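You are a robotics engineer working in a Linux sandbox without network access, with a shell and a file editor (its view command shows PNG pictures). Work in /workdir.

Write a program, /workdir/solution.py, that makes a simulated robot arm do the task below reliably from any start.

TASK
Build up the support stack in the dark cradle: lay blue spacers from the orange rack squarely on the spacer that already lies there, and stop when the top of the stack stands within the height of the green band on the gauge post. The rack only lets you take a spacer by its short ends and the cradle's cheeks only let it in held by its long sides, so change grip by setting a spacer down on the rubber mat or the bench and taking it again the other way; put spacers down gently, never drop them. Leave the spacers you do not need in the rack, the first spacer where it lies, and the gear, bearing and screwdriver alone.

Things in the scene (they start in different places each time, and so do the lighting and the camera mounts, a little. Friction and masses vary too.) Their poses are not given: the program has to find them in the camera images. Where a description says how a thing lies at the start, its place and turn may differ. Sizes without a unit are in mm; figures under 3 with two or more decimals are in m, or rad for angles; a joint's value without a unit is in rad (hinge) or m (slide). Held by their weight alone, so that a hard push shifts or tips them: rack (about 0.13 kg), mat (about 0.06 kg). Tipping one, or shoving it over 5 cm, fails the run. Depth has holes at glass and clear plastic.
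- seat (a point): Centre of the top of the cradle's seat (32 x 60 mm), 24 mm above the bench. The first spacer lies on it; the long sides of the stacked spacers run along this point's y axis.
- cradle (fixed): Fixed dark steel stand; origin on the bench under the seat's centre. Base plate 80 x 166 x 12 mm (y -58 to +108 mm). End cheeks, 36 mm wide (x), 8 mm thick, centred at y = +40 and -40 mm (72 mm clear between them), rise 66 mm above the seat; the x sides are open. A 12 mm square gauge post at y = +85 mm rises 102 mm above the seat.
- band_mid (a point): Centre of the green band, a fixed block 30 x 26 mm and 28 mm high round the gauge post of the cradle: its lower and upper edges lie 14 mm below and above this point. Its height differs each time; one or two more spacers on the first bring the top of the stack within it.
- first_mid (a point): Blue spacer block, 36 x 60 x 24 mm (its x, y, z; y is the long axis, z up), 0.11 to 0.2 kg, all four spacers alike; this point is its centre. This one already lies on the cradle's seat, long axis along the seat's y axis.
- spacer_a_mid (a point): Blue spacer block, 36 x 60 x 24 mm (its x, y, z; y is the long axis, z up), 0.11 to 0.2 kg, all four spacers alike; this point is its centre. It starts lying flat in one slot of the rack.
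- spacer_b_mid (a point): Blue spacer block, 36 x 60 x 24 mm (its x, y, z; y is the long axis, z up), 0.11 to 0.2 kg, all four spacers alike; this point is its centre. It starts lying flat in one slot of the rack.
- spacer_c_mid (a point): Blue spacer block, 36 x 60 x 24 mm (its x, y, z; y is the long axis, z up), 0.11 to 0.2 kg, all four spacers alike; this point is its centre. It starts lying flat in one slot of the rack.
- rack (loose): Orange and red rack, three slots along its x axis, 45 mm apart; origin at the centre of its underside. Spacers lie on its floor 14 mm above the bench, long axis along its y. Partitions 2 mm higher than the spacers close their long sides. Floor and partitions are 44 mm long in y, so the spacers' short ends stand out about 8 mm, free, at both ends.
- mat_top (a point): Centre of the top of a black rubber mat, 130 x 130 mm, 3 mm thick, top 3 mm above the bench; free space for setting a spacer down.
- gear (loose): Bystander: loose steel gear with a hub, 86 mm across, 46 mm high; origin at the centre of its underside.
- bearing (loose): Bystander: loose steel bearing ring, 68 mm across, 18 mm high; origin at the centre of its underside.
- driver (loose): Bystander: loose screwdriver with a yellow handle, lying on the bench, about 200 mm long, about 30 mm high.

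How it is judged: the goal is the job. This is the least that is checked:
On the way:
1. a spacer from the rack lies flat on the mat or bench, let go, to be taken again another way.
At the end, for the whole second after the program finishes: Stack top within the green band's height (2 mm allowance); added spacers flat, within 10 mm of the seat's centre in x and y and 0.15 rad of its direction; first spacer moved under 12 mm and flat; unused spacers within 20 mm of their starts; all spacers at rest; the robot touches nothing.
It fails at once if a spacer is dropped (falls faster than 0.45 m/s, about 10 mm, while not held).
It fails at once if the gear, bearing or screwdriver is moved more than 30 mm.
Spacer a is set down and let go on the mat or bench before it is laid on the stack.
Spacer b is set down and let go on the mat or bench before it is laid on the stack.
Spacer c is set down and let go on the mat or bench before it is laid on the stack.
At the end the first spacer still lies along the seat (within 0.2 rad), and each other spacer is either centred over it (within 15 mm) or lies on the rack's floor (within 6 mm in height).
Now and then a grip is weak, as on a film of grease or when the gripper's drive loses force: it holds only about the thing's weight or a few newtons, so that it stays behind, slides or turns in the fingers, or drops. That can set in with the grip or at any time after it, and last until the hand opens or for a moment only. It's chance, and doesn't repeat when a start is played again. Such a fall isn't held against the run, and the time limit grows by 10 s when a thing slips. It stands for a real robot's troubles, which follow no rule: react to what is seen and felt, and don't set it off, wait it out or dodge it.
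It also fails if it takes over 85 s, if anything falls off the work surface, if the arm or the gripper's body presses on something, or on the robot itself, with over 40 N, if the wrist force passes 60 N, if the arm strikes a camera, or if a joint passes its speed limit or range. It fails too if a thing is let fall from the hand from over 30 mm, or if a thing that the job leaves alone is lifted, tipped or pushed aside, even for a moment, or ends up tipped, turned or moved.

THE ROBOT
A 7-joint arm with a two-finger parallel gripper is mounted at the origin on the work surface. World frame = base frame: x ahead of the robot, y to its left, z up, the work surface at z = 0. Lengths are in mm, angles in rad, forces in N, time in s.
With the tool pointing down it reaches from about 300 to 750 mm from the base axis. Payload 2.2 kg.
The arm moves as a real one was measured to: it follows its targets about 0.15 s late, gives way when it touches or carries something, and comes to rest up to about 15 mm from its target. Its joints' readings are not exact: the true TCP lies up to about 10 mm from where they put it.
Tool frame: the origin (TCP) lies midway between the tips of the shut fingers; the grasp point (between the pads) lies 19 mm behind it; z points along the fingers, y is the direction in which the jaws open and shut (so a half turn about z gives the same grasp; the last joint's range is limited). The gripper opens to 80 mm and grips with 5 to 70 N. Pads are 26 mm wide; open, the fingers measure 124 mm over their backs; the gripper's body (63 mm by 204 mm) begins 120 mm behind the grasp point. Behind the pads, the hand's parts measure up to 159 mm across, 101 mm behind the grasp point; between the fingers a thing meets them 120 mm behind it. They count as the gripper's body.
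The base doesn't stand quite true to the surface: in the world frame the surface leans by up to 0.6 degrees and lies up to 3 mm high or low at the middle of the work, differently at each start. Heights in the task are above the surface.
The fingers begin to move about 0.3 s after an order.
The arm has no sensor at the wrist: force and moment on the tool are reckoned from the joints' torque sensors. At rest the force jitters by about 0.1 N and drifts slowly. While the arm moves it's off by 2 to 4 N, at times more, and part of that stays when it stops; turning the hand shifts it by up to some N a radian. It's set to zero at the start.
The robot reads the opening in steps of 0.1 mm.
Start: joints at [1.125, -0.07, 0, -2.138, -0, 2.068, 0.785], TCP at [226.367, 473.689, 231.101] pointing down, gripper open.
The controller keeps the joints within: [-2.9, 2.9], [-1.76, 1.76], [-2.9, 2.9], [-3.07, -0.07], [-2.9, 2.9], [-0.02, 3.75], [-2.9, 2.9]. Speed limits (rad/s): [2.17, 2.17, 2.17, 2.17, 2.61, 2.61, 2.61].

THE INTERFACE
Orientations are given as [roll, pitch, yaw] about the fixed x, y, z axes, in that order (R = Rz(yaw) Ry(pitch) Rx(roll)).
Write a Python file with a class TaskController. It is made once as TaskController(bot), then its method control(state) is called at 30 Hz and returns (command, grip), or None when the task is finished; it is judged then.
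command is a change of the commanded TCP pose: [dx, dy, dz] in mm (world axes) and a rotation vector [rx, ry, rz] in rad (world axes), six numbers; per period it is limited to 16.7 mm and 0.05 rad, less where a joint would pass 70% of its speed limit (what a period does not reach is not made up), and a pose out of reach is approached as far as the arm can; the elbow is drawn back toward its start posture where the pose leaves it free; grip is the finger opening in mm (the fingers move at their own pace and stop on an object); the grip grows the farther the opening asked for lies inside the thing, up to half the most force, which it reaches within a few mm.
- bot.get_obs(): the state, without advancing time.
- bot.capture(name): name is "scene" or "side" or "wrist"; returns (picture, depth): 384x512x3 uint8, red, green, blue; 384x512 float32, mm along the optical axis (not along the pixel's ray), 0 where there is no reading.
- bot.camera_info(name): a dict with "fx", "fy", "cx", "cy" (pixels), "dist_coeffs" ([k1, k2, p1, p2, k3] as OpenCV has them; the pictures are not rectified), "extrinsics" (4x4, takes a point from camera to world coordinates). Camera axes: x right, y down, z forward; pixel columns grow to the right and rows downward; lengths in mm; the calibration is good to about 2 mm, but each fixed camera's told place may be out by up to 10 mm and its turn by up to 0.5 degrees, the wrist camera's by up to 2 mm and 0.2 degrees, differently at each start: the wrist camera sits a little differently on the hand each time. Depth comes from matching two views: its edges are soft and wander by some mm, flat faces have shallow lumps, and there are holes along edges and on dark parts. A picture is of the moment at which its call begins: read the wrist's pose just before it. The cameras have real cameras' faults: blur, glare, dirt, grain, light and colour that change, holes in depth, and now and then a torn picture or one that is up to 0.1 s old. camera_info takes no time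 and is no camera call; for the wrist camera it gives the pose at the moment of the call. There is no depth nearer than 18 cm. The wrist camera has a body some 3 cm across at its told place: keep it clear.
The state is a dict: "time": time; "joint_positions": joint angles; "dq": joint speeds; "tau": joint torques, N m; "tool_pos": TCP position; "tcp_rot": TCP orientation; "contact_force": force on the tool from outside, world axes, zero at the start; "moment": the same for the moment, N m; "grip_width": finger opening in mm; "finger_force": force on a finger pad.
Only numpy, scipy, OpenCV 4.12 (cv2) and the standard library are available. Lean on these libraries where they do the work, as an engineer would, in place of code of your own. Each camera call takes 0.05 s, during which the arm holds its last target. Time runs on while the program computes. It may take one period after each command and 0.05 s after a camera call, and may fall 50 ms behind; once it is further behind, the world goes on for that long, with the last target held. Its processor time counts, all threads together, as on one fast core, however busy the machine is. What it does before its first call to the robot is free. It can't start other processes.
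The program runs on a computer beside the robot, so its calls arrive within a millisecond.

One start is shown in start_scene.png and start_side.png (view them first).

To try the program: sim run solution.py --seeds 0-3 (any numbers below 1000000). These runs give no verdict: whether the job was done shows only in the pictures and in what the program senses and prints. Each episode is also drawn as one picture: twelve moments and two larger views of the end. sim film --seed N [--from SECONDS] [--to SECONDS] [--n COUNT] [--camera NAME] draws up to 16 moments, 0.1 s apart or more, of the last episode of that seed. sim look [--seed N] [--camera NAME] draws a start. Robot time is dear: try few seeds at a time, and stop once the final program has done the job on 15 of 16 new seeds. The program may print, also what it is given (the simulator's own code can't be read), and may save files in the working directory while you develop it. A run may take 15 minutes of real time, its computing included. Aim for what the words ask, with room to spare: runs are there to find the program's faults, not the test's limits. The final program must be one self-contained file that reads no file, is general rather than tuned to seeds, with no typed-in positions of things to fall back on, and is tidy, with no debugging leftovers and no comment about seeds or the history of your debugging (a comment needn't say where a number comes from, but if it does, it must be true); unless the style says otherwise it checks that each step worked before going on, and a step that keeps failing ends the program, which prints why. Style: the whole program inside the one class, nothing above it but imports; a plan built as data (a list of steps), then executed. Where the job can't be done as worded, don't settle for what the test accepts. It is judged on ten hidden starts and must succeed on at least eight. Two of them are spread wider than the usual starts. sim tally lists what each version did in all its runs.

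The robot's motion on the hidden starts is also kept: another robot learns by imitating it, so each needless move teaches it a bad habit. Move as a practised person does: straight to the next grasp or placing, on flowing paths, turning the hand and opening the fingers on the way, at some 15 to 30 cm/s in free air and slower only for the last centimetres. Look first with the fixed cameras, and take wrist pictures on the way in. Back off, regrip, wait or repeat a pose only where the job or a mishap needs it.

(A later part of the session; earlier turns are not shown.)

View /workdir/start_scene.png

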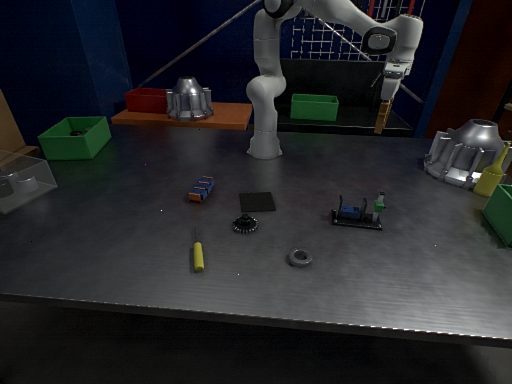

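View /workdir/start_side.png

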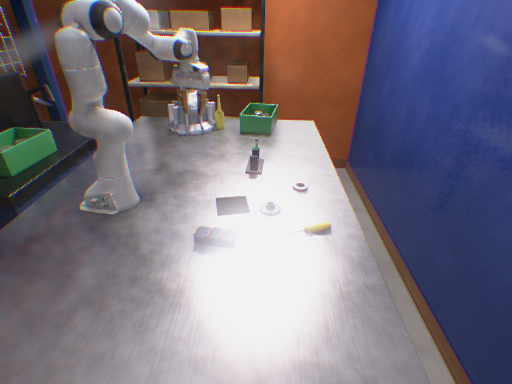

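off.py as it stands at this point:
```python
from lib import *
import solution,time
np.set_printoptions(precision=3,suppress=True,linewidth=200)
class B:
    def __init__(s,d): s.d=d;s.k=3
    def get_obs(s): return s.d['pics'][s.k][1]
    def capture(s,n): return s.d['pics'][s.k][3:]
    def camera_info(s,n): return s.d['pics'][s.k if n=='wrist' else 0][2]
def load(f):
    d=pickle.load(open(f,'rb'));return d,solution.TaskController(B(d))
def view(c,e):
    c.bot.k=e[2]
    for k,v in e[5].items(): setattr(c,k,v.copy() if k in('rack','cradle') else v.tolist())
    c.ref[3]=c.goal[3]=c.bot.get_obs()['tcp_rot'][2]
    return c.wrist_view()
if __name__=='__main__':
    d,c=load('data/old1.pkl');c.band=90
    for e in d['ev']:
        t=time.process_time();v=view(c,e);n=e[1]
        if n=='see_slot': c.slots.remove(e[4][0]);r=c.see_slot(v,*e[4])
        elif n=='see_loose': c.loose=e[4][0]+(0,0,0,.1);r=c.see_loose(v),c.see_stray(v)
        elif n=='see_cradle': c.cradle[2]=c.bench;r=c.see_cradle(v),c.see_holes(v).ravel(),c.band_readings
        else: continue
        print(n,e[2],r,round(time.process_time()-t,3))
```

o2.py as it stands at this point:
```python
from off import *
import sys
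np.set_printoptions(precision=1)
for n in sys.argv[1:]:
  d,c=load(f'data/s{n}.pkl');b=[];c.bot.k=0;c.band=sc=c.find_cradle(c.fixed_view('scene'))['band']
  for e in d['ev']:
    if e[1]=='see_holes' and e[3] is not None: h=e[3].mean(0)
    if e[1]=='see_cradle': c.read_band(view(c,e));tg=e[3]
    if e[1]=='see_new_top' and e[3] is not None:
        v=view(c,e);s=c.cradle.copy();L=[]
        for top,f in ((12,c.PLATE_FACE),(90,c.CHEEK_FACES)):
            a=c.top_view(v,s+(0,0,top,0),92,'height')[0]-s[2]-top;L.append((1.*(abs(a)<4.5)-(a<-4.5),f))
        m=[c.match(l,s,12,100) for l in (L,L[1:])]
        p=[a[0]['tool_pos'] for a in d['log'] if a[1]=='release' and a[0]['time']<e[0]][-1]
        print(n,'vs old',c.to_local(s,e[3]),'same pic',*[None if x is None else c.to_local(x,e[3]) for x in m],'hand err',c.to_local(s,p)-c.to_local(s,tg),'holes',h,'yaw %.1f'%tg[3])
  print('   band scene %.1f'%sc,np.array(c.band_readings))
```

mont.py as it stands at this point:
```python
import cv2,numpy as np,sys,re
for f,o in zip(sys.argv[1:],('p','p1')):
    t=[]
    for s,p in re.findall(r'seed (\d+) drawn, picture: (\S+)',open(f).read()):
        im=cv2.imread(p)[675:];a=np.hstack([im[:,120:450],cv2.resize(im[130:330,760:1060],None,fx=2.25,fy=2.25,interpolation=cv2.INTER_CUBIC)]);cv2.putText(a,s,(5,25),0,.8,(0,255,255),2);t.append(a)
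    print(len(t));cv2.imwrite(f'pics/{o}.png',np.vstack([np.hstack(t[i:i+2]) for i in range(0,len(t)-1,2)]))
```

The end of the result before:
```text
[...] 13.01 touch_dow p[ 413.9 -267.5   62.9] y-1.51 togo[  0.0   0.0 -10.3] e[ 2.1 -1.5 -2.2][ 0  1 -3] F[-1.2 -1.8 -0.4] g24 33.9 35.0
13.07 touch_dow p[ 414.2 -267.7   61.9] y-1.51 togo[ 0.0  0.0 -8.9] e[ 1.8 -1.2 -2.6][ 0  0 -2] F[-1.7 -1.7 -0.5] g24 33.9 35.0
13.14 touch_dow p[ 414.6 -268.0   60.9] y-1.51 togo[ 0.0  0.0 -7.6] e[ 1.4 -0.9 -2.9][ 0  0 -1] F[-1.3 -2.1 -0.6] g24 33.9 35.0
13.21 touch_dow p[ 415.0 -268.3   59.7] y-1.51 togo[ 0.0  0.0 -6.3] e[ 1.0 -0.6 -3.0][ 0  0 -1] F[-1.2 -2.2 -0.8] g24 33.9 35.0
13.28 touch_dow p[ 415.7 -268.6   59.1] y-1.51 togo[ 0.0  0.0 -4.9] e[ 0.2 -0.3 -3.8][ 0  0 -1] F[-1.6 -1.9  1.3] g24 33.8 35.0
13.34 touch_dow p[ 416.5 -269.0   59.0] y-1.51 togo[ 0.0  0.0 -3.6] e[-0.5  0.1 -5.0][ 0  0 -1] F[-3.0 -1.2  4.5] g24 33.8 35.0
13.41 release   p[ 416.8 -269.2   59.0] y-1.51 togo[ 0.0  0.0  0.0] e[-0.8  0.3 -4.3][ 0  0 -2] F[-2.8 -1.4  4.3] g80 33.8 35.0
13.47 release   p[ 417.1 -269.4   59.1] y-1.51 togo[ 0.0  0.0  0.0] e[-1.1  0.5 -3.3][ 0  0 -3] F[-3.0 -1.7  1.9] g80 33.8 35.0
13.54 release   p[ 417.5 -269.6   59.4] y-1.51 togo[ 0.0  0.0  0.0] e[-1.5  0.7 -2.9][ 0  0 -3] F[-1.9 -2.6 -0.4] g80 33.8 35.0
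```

```bash
cd /workdir && python3 - <<'E'
from off import *
np.set_printoptions(precision=0)
d,c=load('data/s12.pkl');L=d['log']
for i in range(1,len(L)):
    if L[i][1]=='touch_down' and L[i-1][1]=='lay_on_stack':
        S=L[i-20:i+36:2];z=np.array([a[0]['tool_pos'][2] for a in S]);t=np.array([a[0]['time'] for a in S]);print(-np.diff(z)/np.diff(t))
E
python3 o2.py 113 12; awk 'length>120' solution.py; python3 -m pyflakes solution.py 2>&1 | head
```

```text
[ 18.   1. -16. -31. -11.  29.  76. 106. 111.  95.  66.  32.  24.  53.  92. 114. 117. 101.  72.  39.  14.   5.  10.  20.  30.  36.   6.]
[ 12.  -7. -20. -33. -11.  32.  76. 105. 111.  97.  68.  34.  27.  51.  71.  67.  47.  28.  16.  14.  17.  22.   9.  -1.  -1.   0.   1.]
113 vs old [ 2.9 -3. ] same pic [ 3.9 -2.1] None hand err [ 1.3 -0.6] holes [-0.9 -0.2] yaw -1.5
113 vs old [-0.1 -0.7] same pic [ 1.  -0.7] None hand err [-0.2  0.8] holes [-1.6 -0. ] yaw -1.5
   band scene 90.2 [89.6 89.6]
12 vs old [1.2 0.6] same pic [ 3.1 -0.3] [ 4.8 -0.3] hand err [ 1.  -0.6] holes [-2.8  0.8] yaw 1.3
12 vs old [1.5 0. ] same pic [ 2.9 -1. ] None hand err [ 1.  -0.6] holes [-2.9  0.8] yaw 1.3
   band scene 86.4 [87.4 87.6]
```

```bash
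cd /workdir && cp solution.py v2.py; sim run solution.py --seeds 200-207 | tee r1.txt | grep -v drawn; python3 mont.py r1.txt
```

View /workdir/pics/p.png

```text
seed 200: ran (15.15 s, 0.22 s of it while the program computed)
  peaks (forces smoothed over 0.04 s; joint_speed as a share of its limit): {'wrist_N': 6.91, 'joint_speed': 0.48}
  printed:
    Spacer 1 lies 1.5 mm and 0.00 rad off the seat.
    Done: 1 added, stack top at 72 mm, band from 62 to 90 mm.
seed 201: ran (32.34 s, 0.21 s of it while the program computed)
  peaks (forces smoothed over 0.04 s; joint_speed as a share of its limit): {'wrist_N': 10.24, 'joint_speed': 0.49}
  printed:
    Spacer 1 lies 1.3 mm and 0.03 rad off the seat.
    24.3 s, lay_on_stack: the spacer slipped out of the fingers
    Spacer 2 lies 2.3 mm and 0.02 rad off the seat.
    Done: 2 added, stack top at 96 mm, band from 74 to 102 mm.
seed 202: ran (27.91 s, 0.36 s of it while the program computed)
  peaks (forces smoothed over 0.04 s; joint_speed as a share of its limit): {'wrist_N': 9.7, 'joint_speed': 0.49}
  printed:
    Spacer 1 lies 2.1 mm and 0.01 rad off the seat.
    Spacer 2 lies 1.9 mm and 0.00 rad off the seat.
    Done: 2 added, stack top at 96 mm, band from 82 to 110 mm.
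seed 203: ran (15.42 s, 0.21 s of it while the program computed)
  peaks (forces smoothed over 0.04 s; joint_speed as a share of its limit): {'wrist_N': 9.21, 'joint_speed': 0.48}
  printed:
    Spacer 1 lies 2.3 mm and 0.02 rad off the seat.
    Done: 1 added, stack top at 72 mm, band from 61 to 89 mm.
seed 204: ran (15.17 s, 0.2 s of it while the program computed)
  peaks (forces smoothed over 0.04 s; joint_speed as a share of its limit): {'wrist_N': 7.7, 'joint_speed': 0.49}
  printed:
    Spacer 1 lies 1.3 mm and 0.01 rad off the seat.
    Done: 1 added, stack top at 72 mm, band from 55 to 83 mm.
seed 205: ran (30.04 s, 0.21 s of it while the program computed)
  peaks (forces smoothed over 0.04 s; joint_speed as a share of its limit): {'wrist_N': 8.71, 'joint_speed': 0.49}
  printed:
    Spacer 1 lies 0.3 mm and 0.01 rad off the seat.
    Spacer 2 lies 1.1 mm and 0.02 rad off the seat.
    Done: 2 added, stack top at 96 mm, band from 76 to 104 mm.
seed 206: ran (28.49 s, 0.21 s of it while the program computed)
  peaks (forces smoothed over 0.04 s; joint_speed as a share of its limit): {'wrist_N': 7.48, 'joint_speed': 0.5}
  printed:
    Spacer 1 lies 1.1 mm and 0.03 rad off the seat.
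    Spacer 2 lies 1.2 mm and 0.02 rad off the seat.
    Done: 2 added, stack top at 96 mm, band from 90 to 118 mm.
seed 207: ran (29.59 s, 0.19 s of it while the program computed)
  peaks (forces smoothed over 0.04 s; joint_speed as a share of its limit): {'wrist_N': 8.24, 'joint_speed': 0.49}
  printed:
    Spacer 1 lies 0.3 mm and 0.01 rad off the seat.
    Spacer 2 lies 3.3 mm and 0.01 rad off the seat.
    Done: 2 added, stack top at 96 mm, band from 75 to 103 mm.
8 run
8
```

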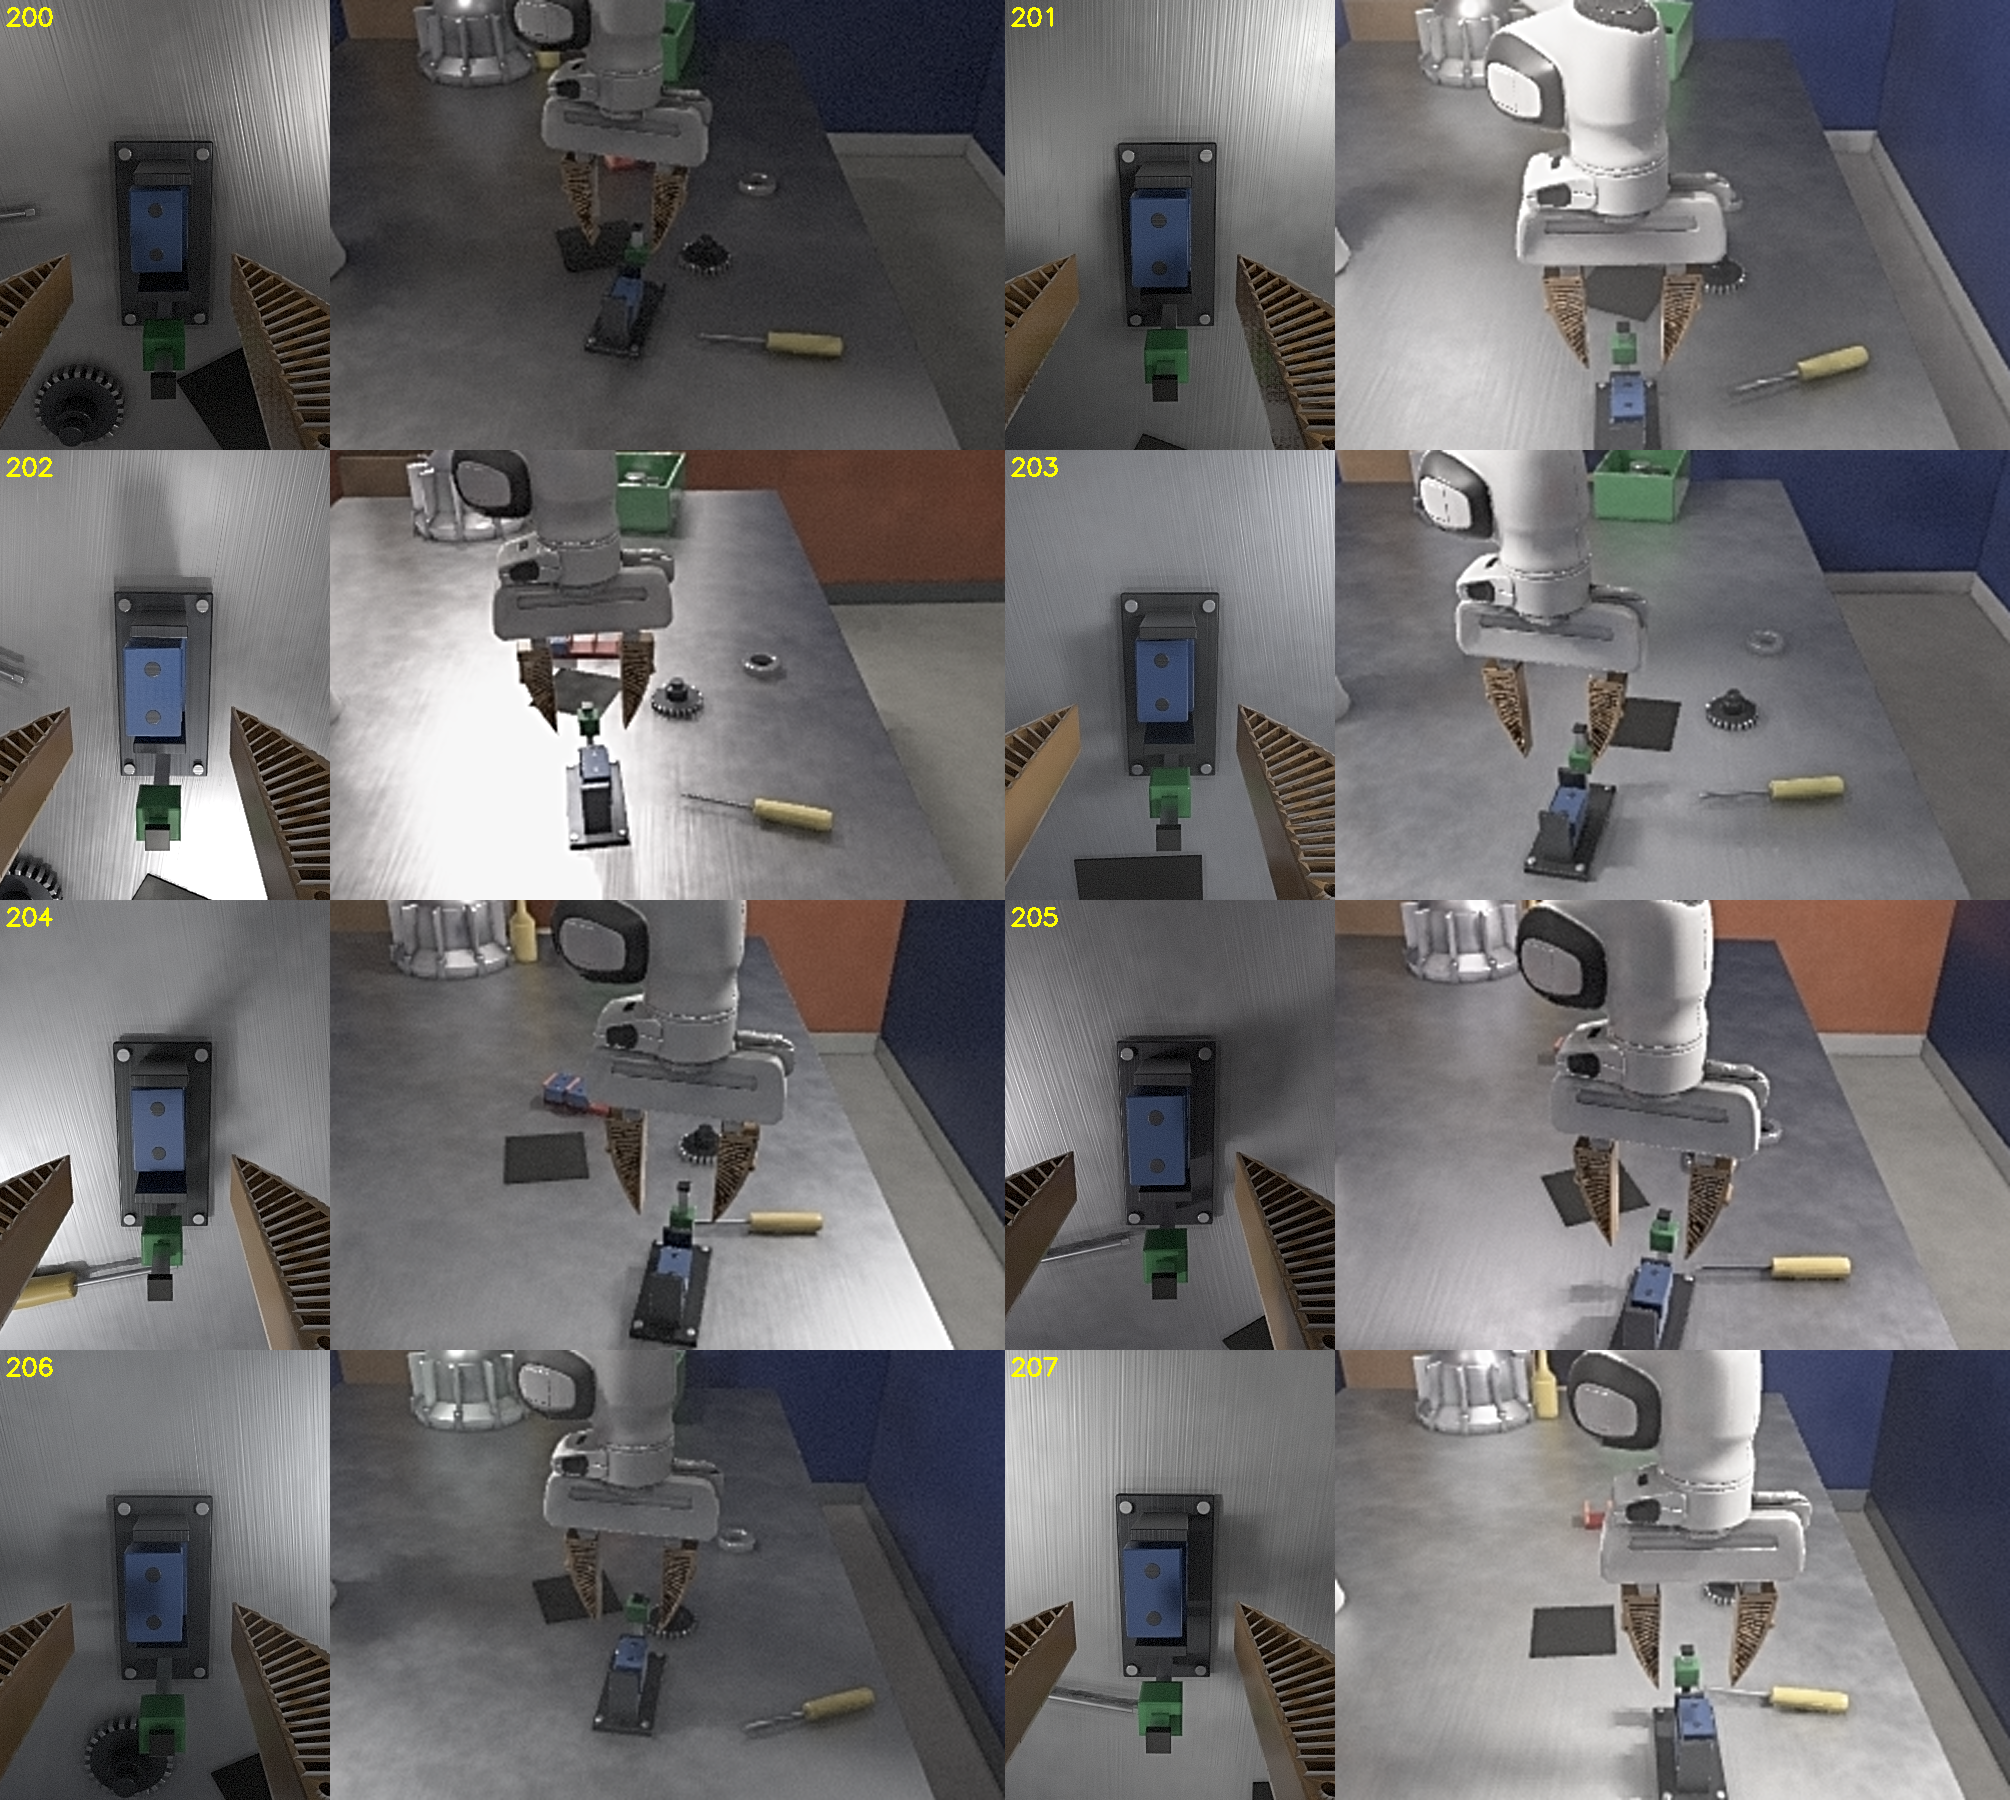

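```bash
cd /workdir && sim run solution.py --seeds 208-215 | tee r2.txt | grep -v drawn; python3 mont.py r2.txt; f=$(sim film --seed 201 --from 23 --to 29 --n 12 | awk '{print $2}'); cp $f pics/p1.png; sim tally | tail -4
```

View /workdir/pics/p.png

View /workdir/pics/p1.png

```text
seed 208: ran (30.16 s, 0.24 s of it while the program computed)
  peaks (forces smoothed over 0.04 s; joint_speed as a share of its limit): {'wrist_N': 8.85, 'joint_speed': 0.49}
  printed:
    Spacer 1 lies 2.1 mm and 0.02 rad off the seat.
    Spacer 2 lies 2.0 mm and 0.00 rad off the seat.
    Done: 2 added, stack top at 96 mm, band from 88 to 116 mm.
seed 209: ran (33.72 s, 0.23 s of it while the program computed)
  peaks (forces smoothed over 0.04 s; joint_speed as a share of its limit): {'wrist_N': 6.39, 'joint_speed': 0.5}
  printed:
    Spacer 1 lies 1.2 mm and 0.01 rad off the seat.
    Spacer 2 lies 1.6 mm and 0.00 rad off the seat.
    Done: 2 added, stack top at 96 mm, band from 89 to 117 mm.
seed 210: ran (32.12 s, 0.26 s of it while the program computed)
  peaks (forces smoothed over 0.04 s; joint_speed as a share of its limit): {'wrist_N': 5.19, 'joint_speed': 0.5}
  printed:
    Spacer 1 lies 0.9 mm and 0.00 rad off the seat.
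    24.5 s, lay_on_stack: the spacer slipped out of the fingers
    Spacer 2 lies 1.0 mm and 0.00 rad off the seat.
    Done: 2 added, stack top at 96 mm, band from 88 to 116 mm.
seed 211: ran (14.92 s, 0.23 s of it while the program computed)
  peaks (forces smoothed over 0.04 s; joint_speed as a share of its limit): {'wrist_N': 5.21, 'joint_speed': 0.48}
  printed:
    Spacer 1 lies 1.9 mm and 0.01 rad off the seat.
    Done: 1 added, stack top at 72 mm, band from 58 to 86 mm.
seed 212: ran (30.74 s, 0.19 s of it while the program computed)
  peaks (forces smoothed over 0.04 s; joint_speed as a share of its limit): {'wrist_N': 6.01, 'joint_speed': 0.49}
  printed:
    Spacer 1 lies 0.5 mm and 0.01 rad off the seat.
    Spacer 2 lies 0.8 mm and 0.00 rad off the seat.
    Done: 2 added, stack top at 96 mm, band from 90 to 118 mm.
seed 213: ran (28.29 s, 0.21 s of it while the program computed)
  peaks (forces smoothed over 0.04 s; joint_speed as a share of its limit): {'wrist_N': 8.2, 'joint_speed': 0.49}
  printed:
    Spacer 1 lies 1.3 mm and 0.01 rad off the seat.
    Spacer 2 lies 1.5 mm and 0.01 rad off the seat.
    Done: 2 added, stack top at 96 mm, band from 83 to 111 mm.
seed 214: ran (16.27 s, 0.22 s of it while the program computed)
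  peaks (forces smoothed over 0.04 s; joint_speed as a share of its limit): {'wrist_N': 6.26, 'joint_speed': 0.49}
  printed:
    Spacer 1 lies 1.8 mm and 0.02 rad off the seat.
    Done: 1 added, stack top at 72 mm, band from 61 to 89 mm.
seed 215: ran (15.52 s, 0.2 s of it while the program computed)
  peaks (forces smoothed over 0.04 s; joint_speed as a share of its limit): {'wrist_N': 5.77, 'joint_speed': 0.48}
  printed:
    Spacer 1 lies 0.7 mm and 0.02 rad off the seat.
    Done: 1 added, stack top at 72 mm, band from 61 to 89 mm.
8 run
8
version 22, solution.py: 2 runs, on seeds 113-114; peak wrist force 15 N, highest fall 0 mm, largest shift of a thing to be left alone 2 mm
version 23, dev.py: 1 runs, on seeds 113; peak wrist force 12 N, highest fall 0 mm, largest shift of a thing to be left alone 2 mm
version 24, dev.py: 2 runs, on seeds 12,113; peak wrist force 9 N, highest fall 0 mm, largest shift of a thing to be left alone 2 mm
version 25, solution.py as it stands: 16 runs, on seeds 200-215; peak wrist force 10 N, highest fall 0 mm, largest shift of a thing to be left alone 4 mm
```

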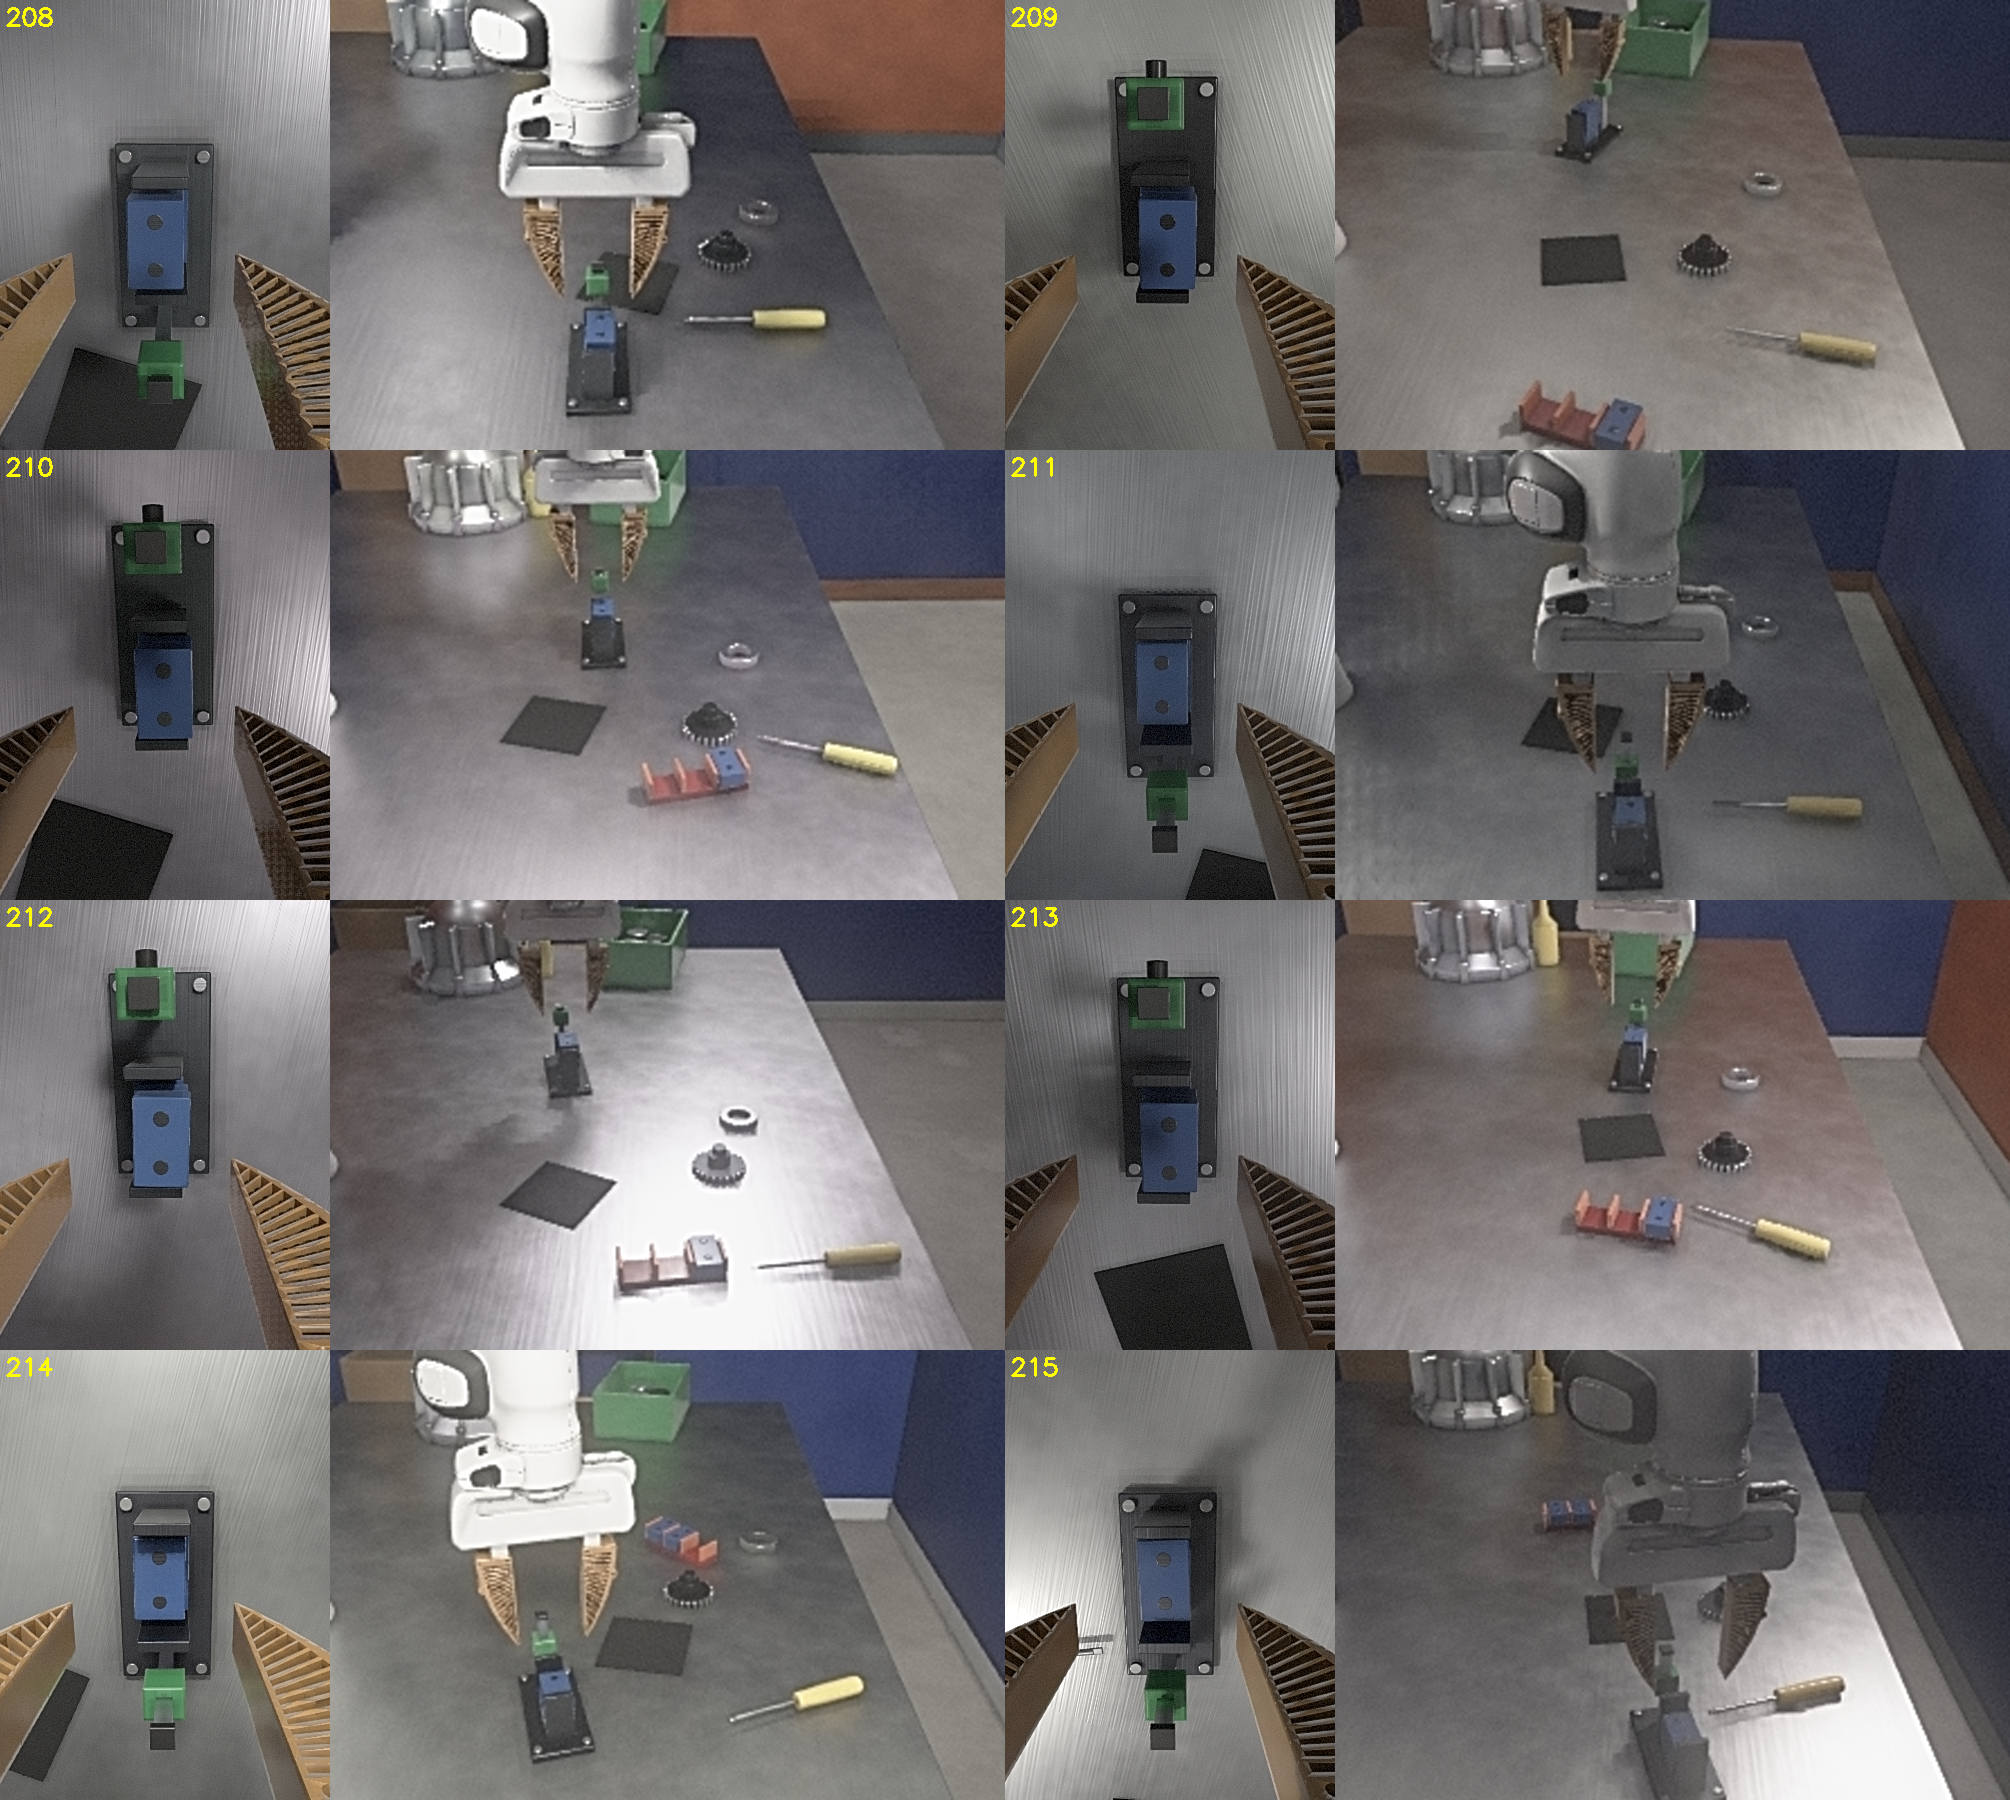

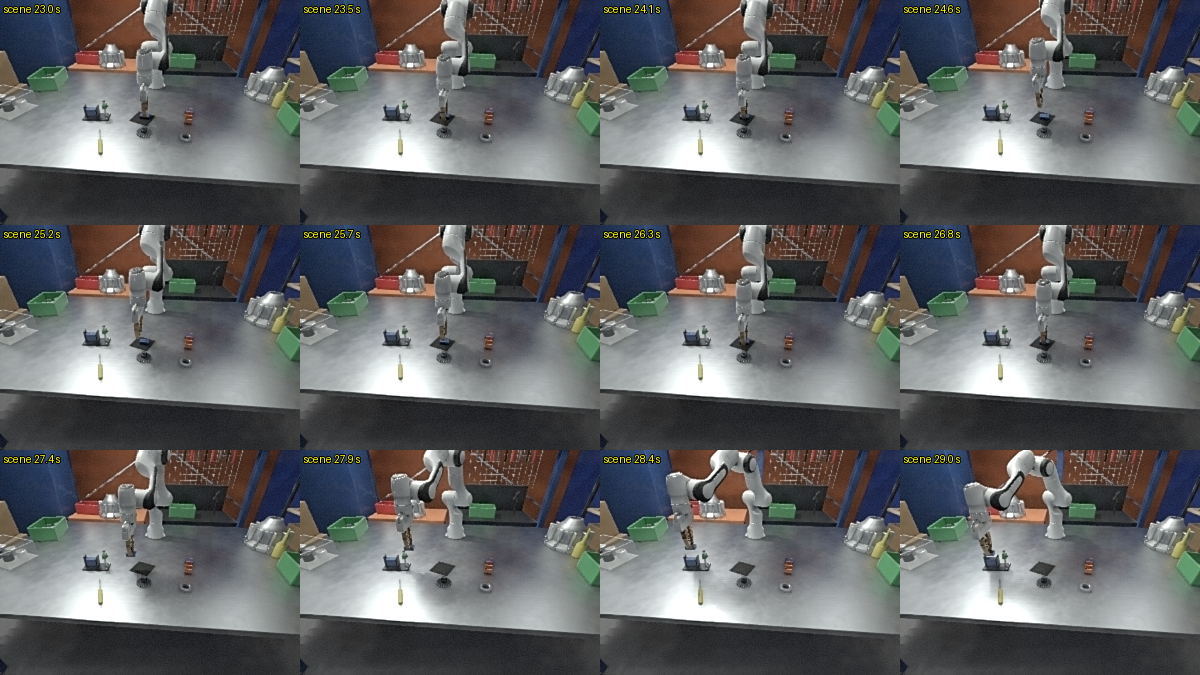

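```bash
cd /workdir && cmp solution.py v2.py && echo unchanged; grep -n -i -E "seed|debug|todo|open\(|pickle" solution.py; python3 -c "
import ast;print([type(n).__name__ for n in ast.parse(open('solution.py').read()).body])"; wc -l solution.py
```

```text
unchanged
['ImportFrom', 'ImportFrom', 'Import', 'Import', 'ImportFrom', 'ImportFrom', 'ClassDef']
1012 solution.py
```

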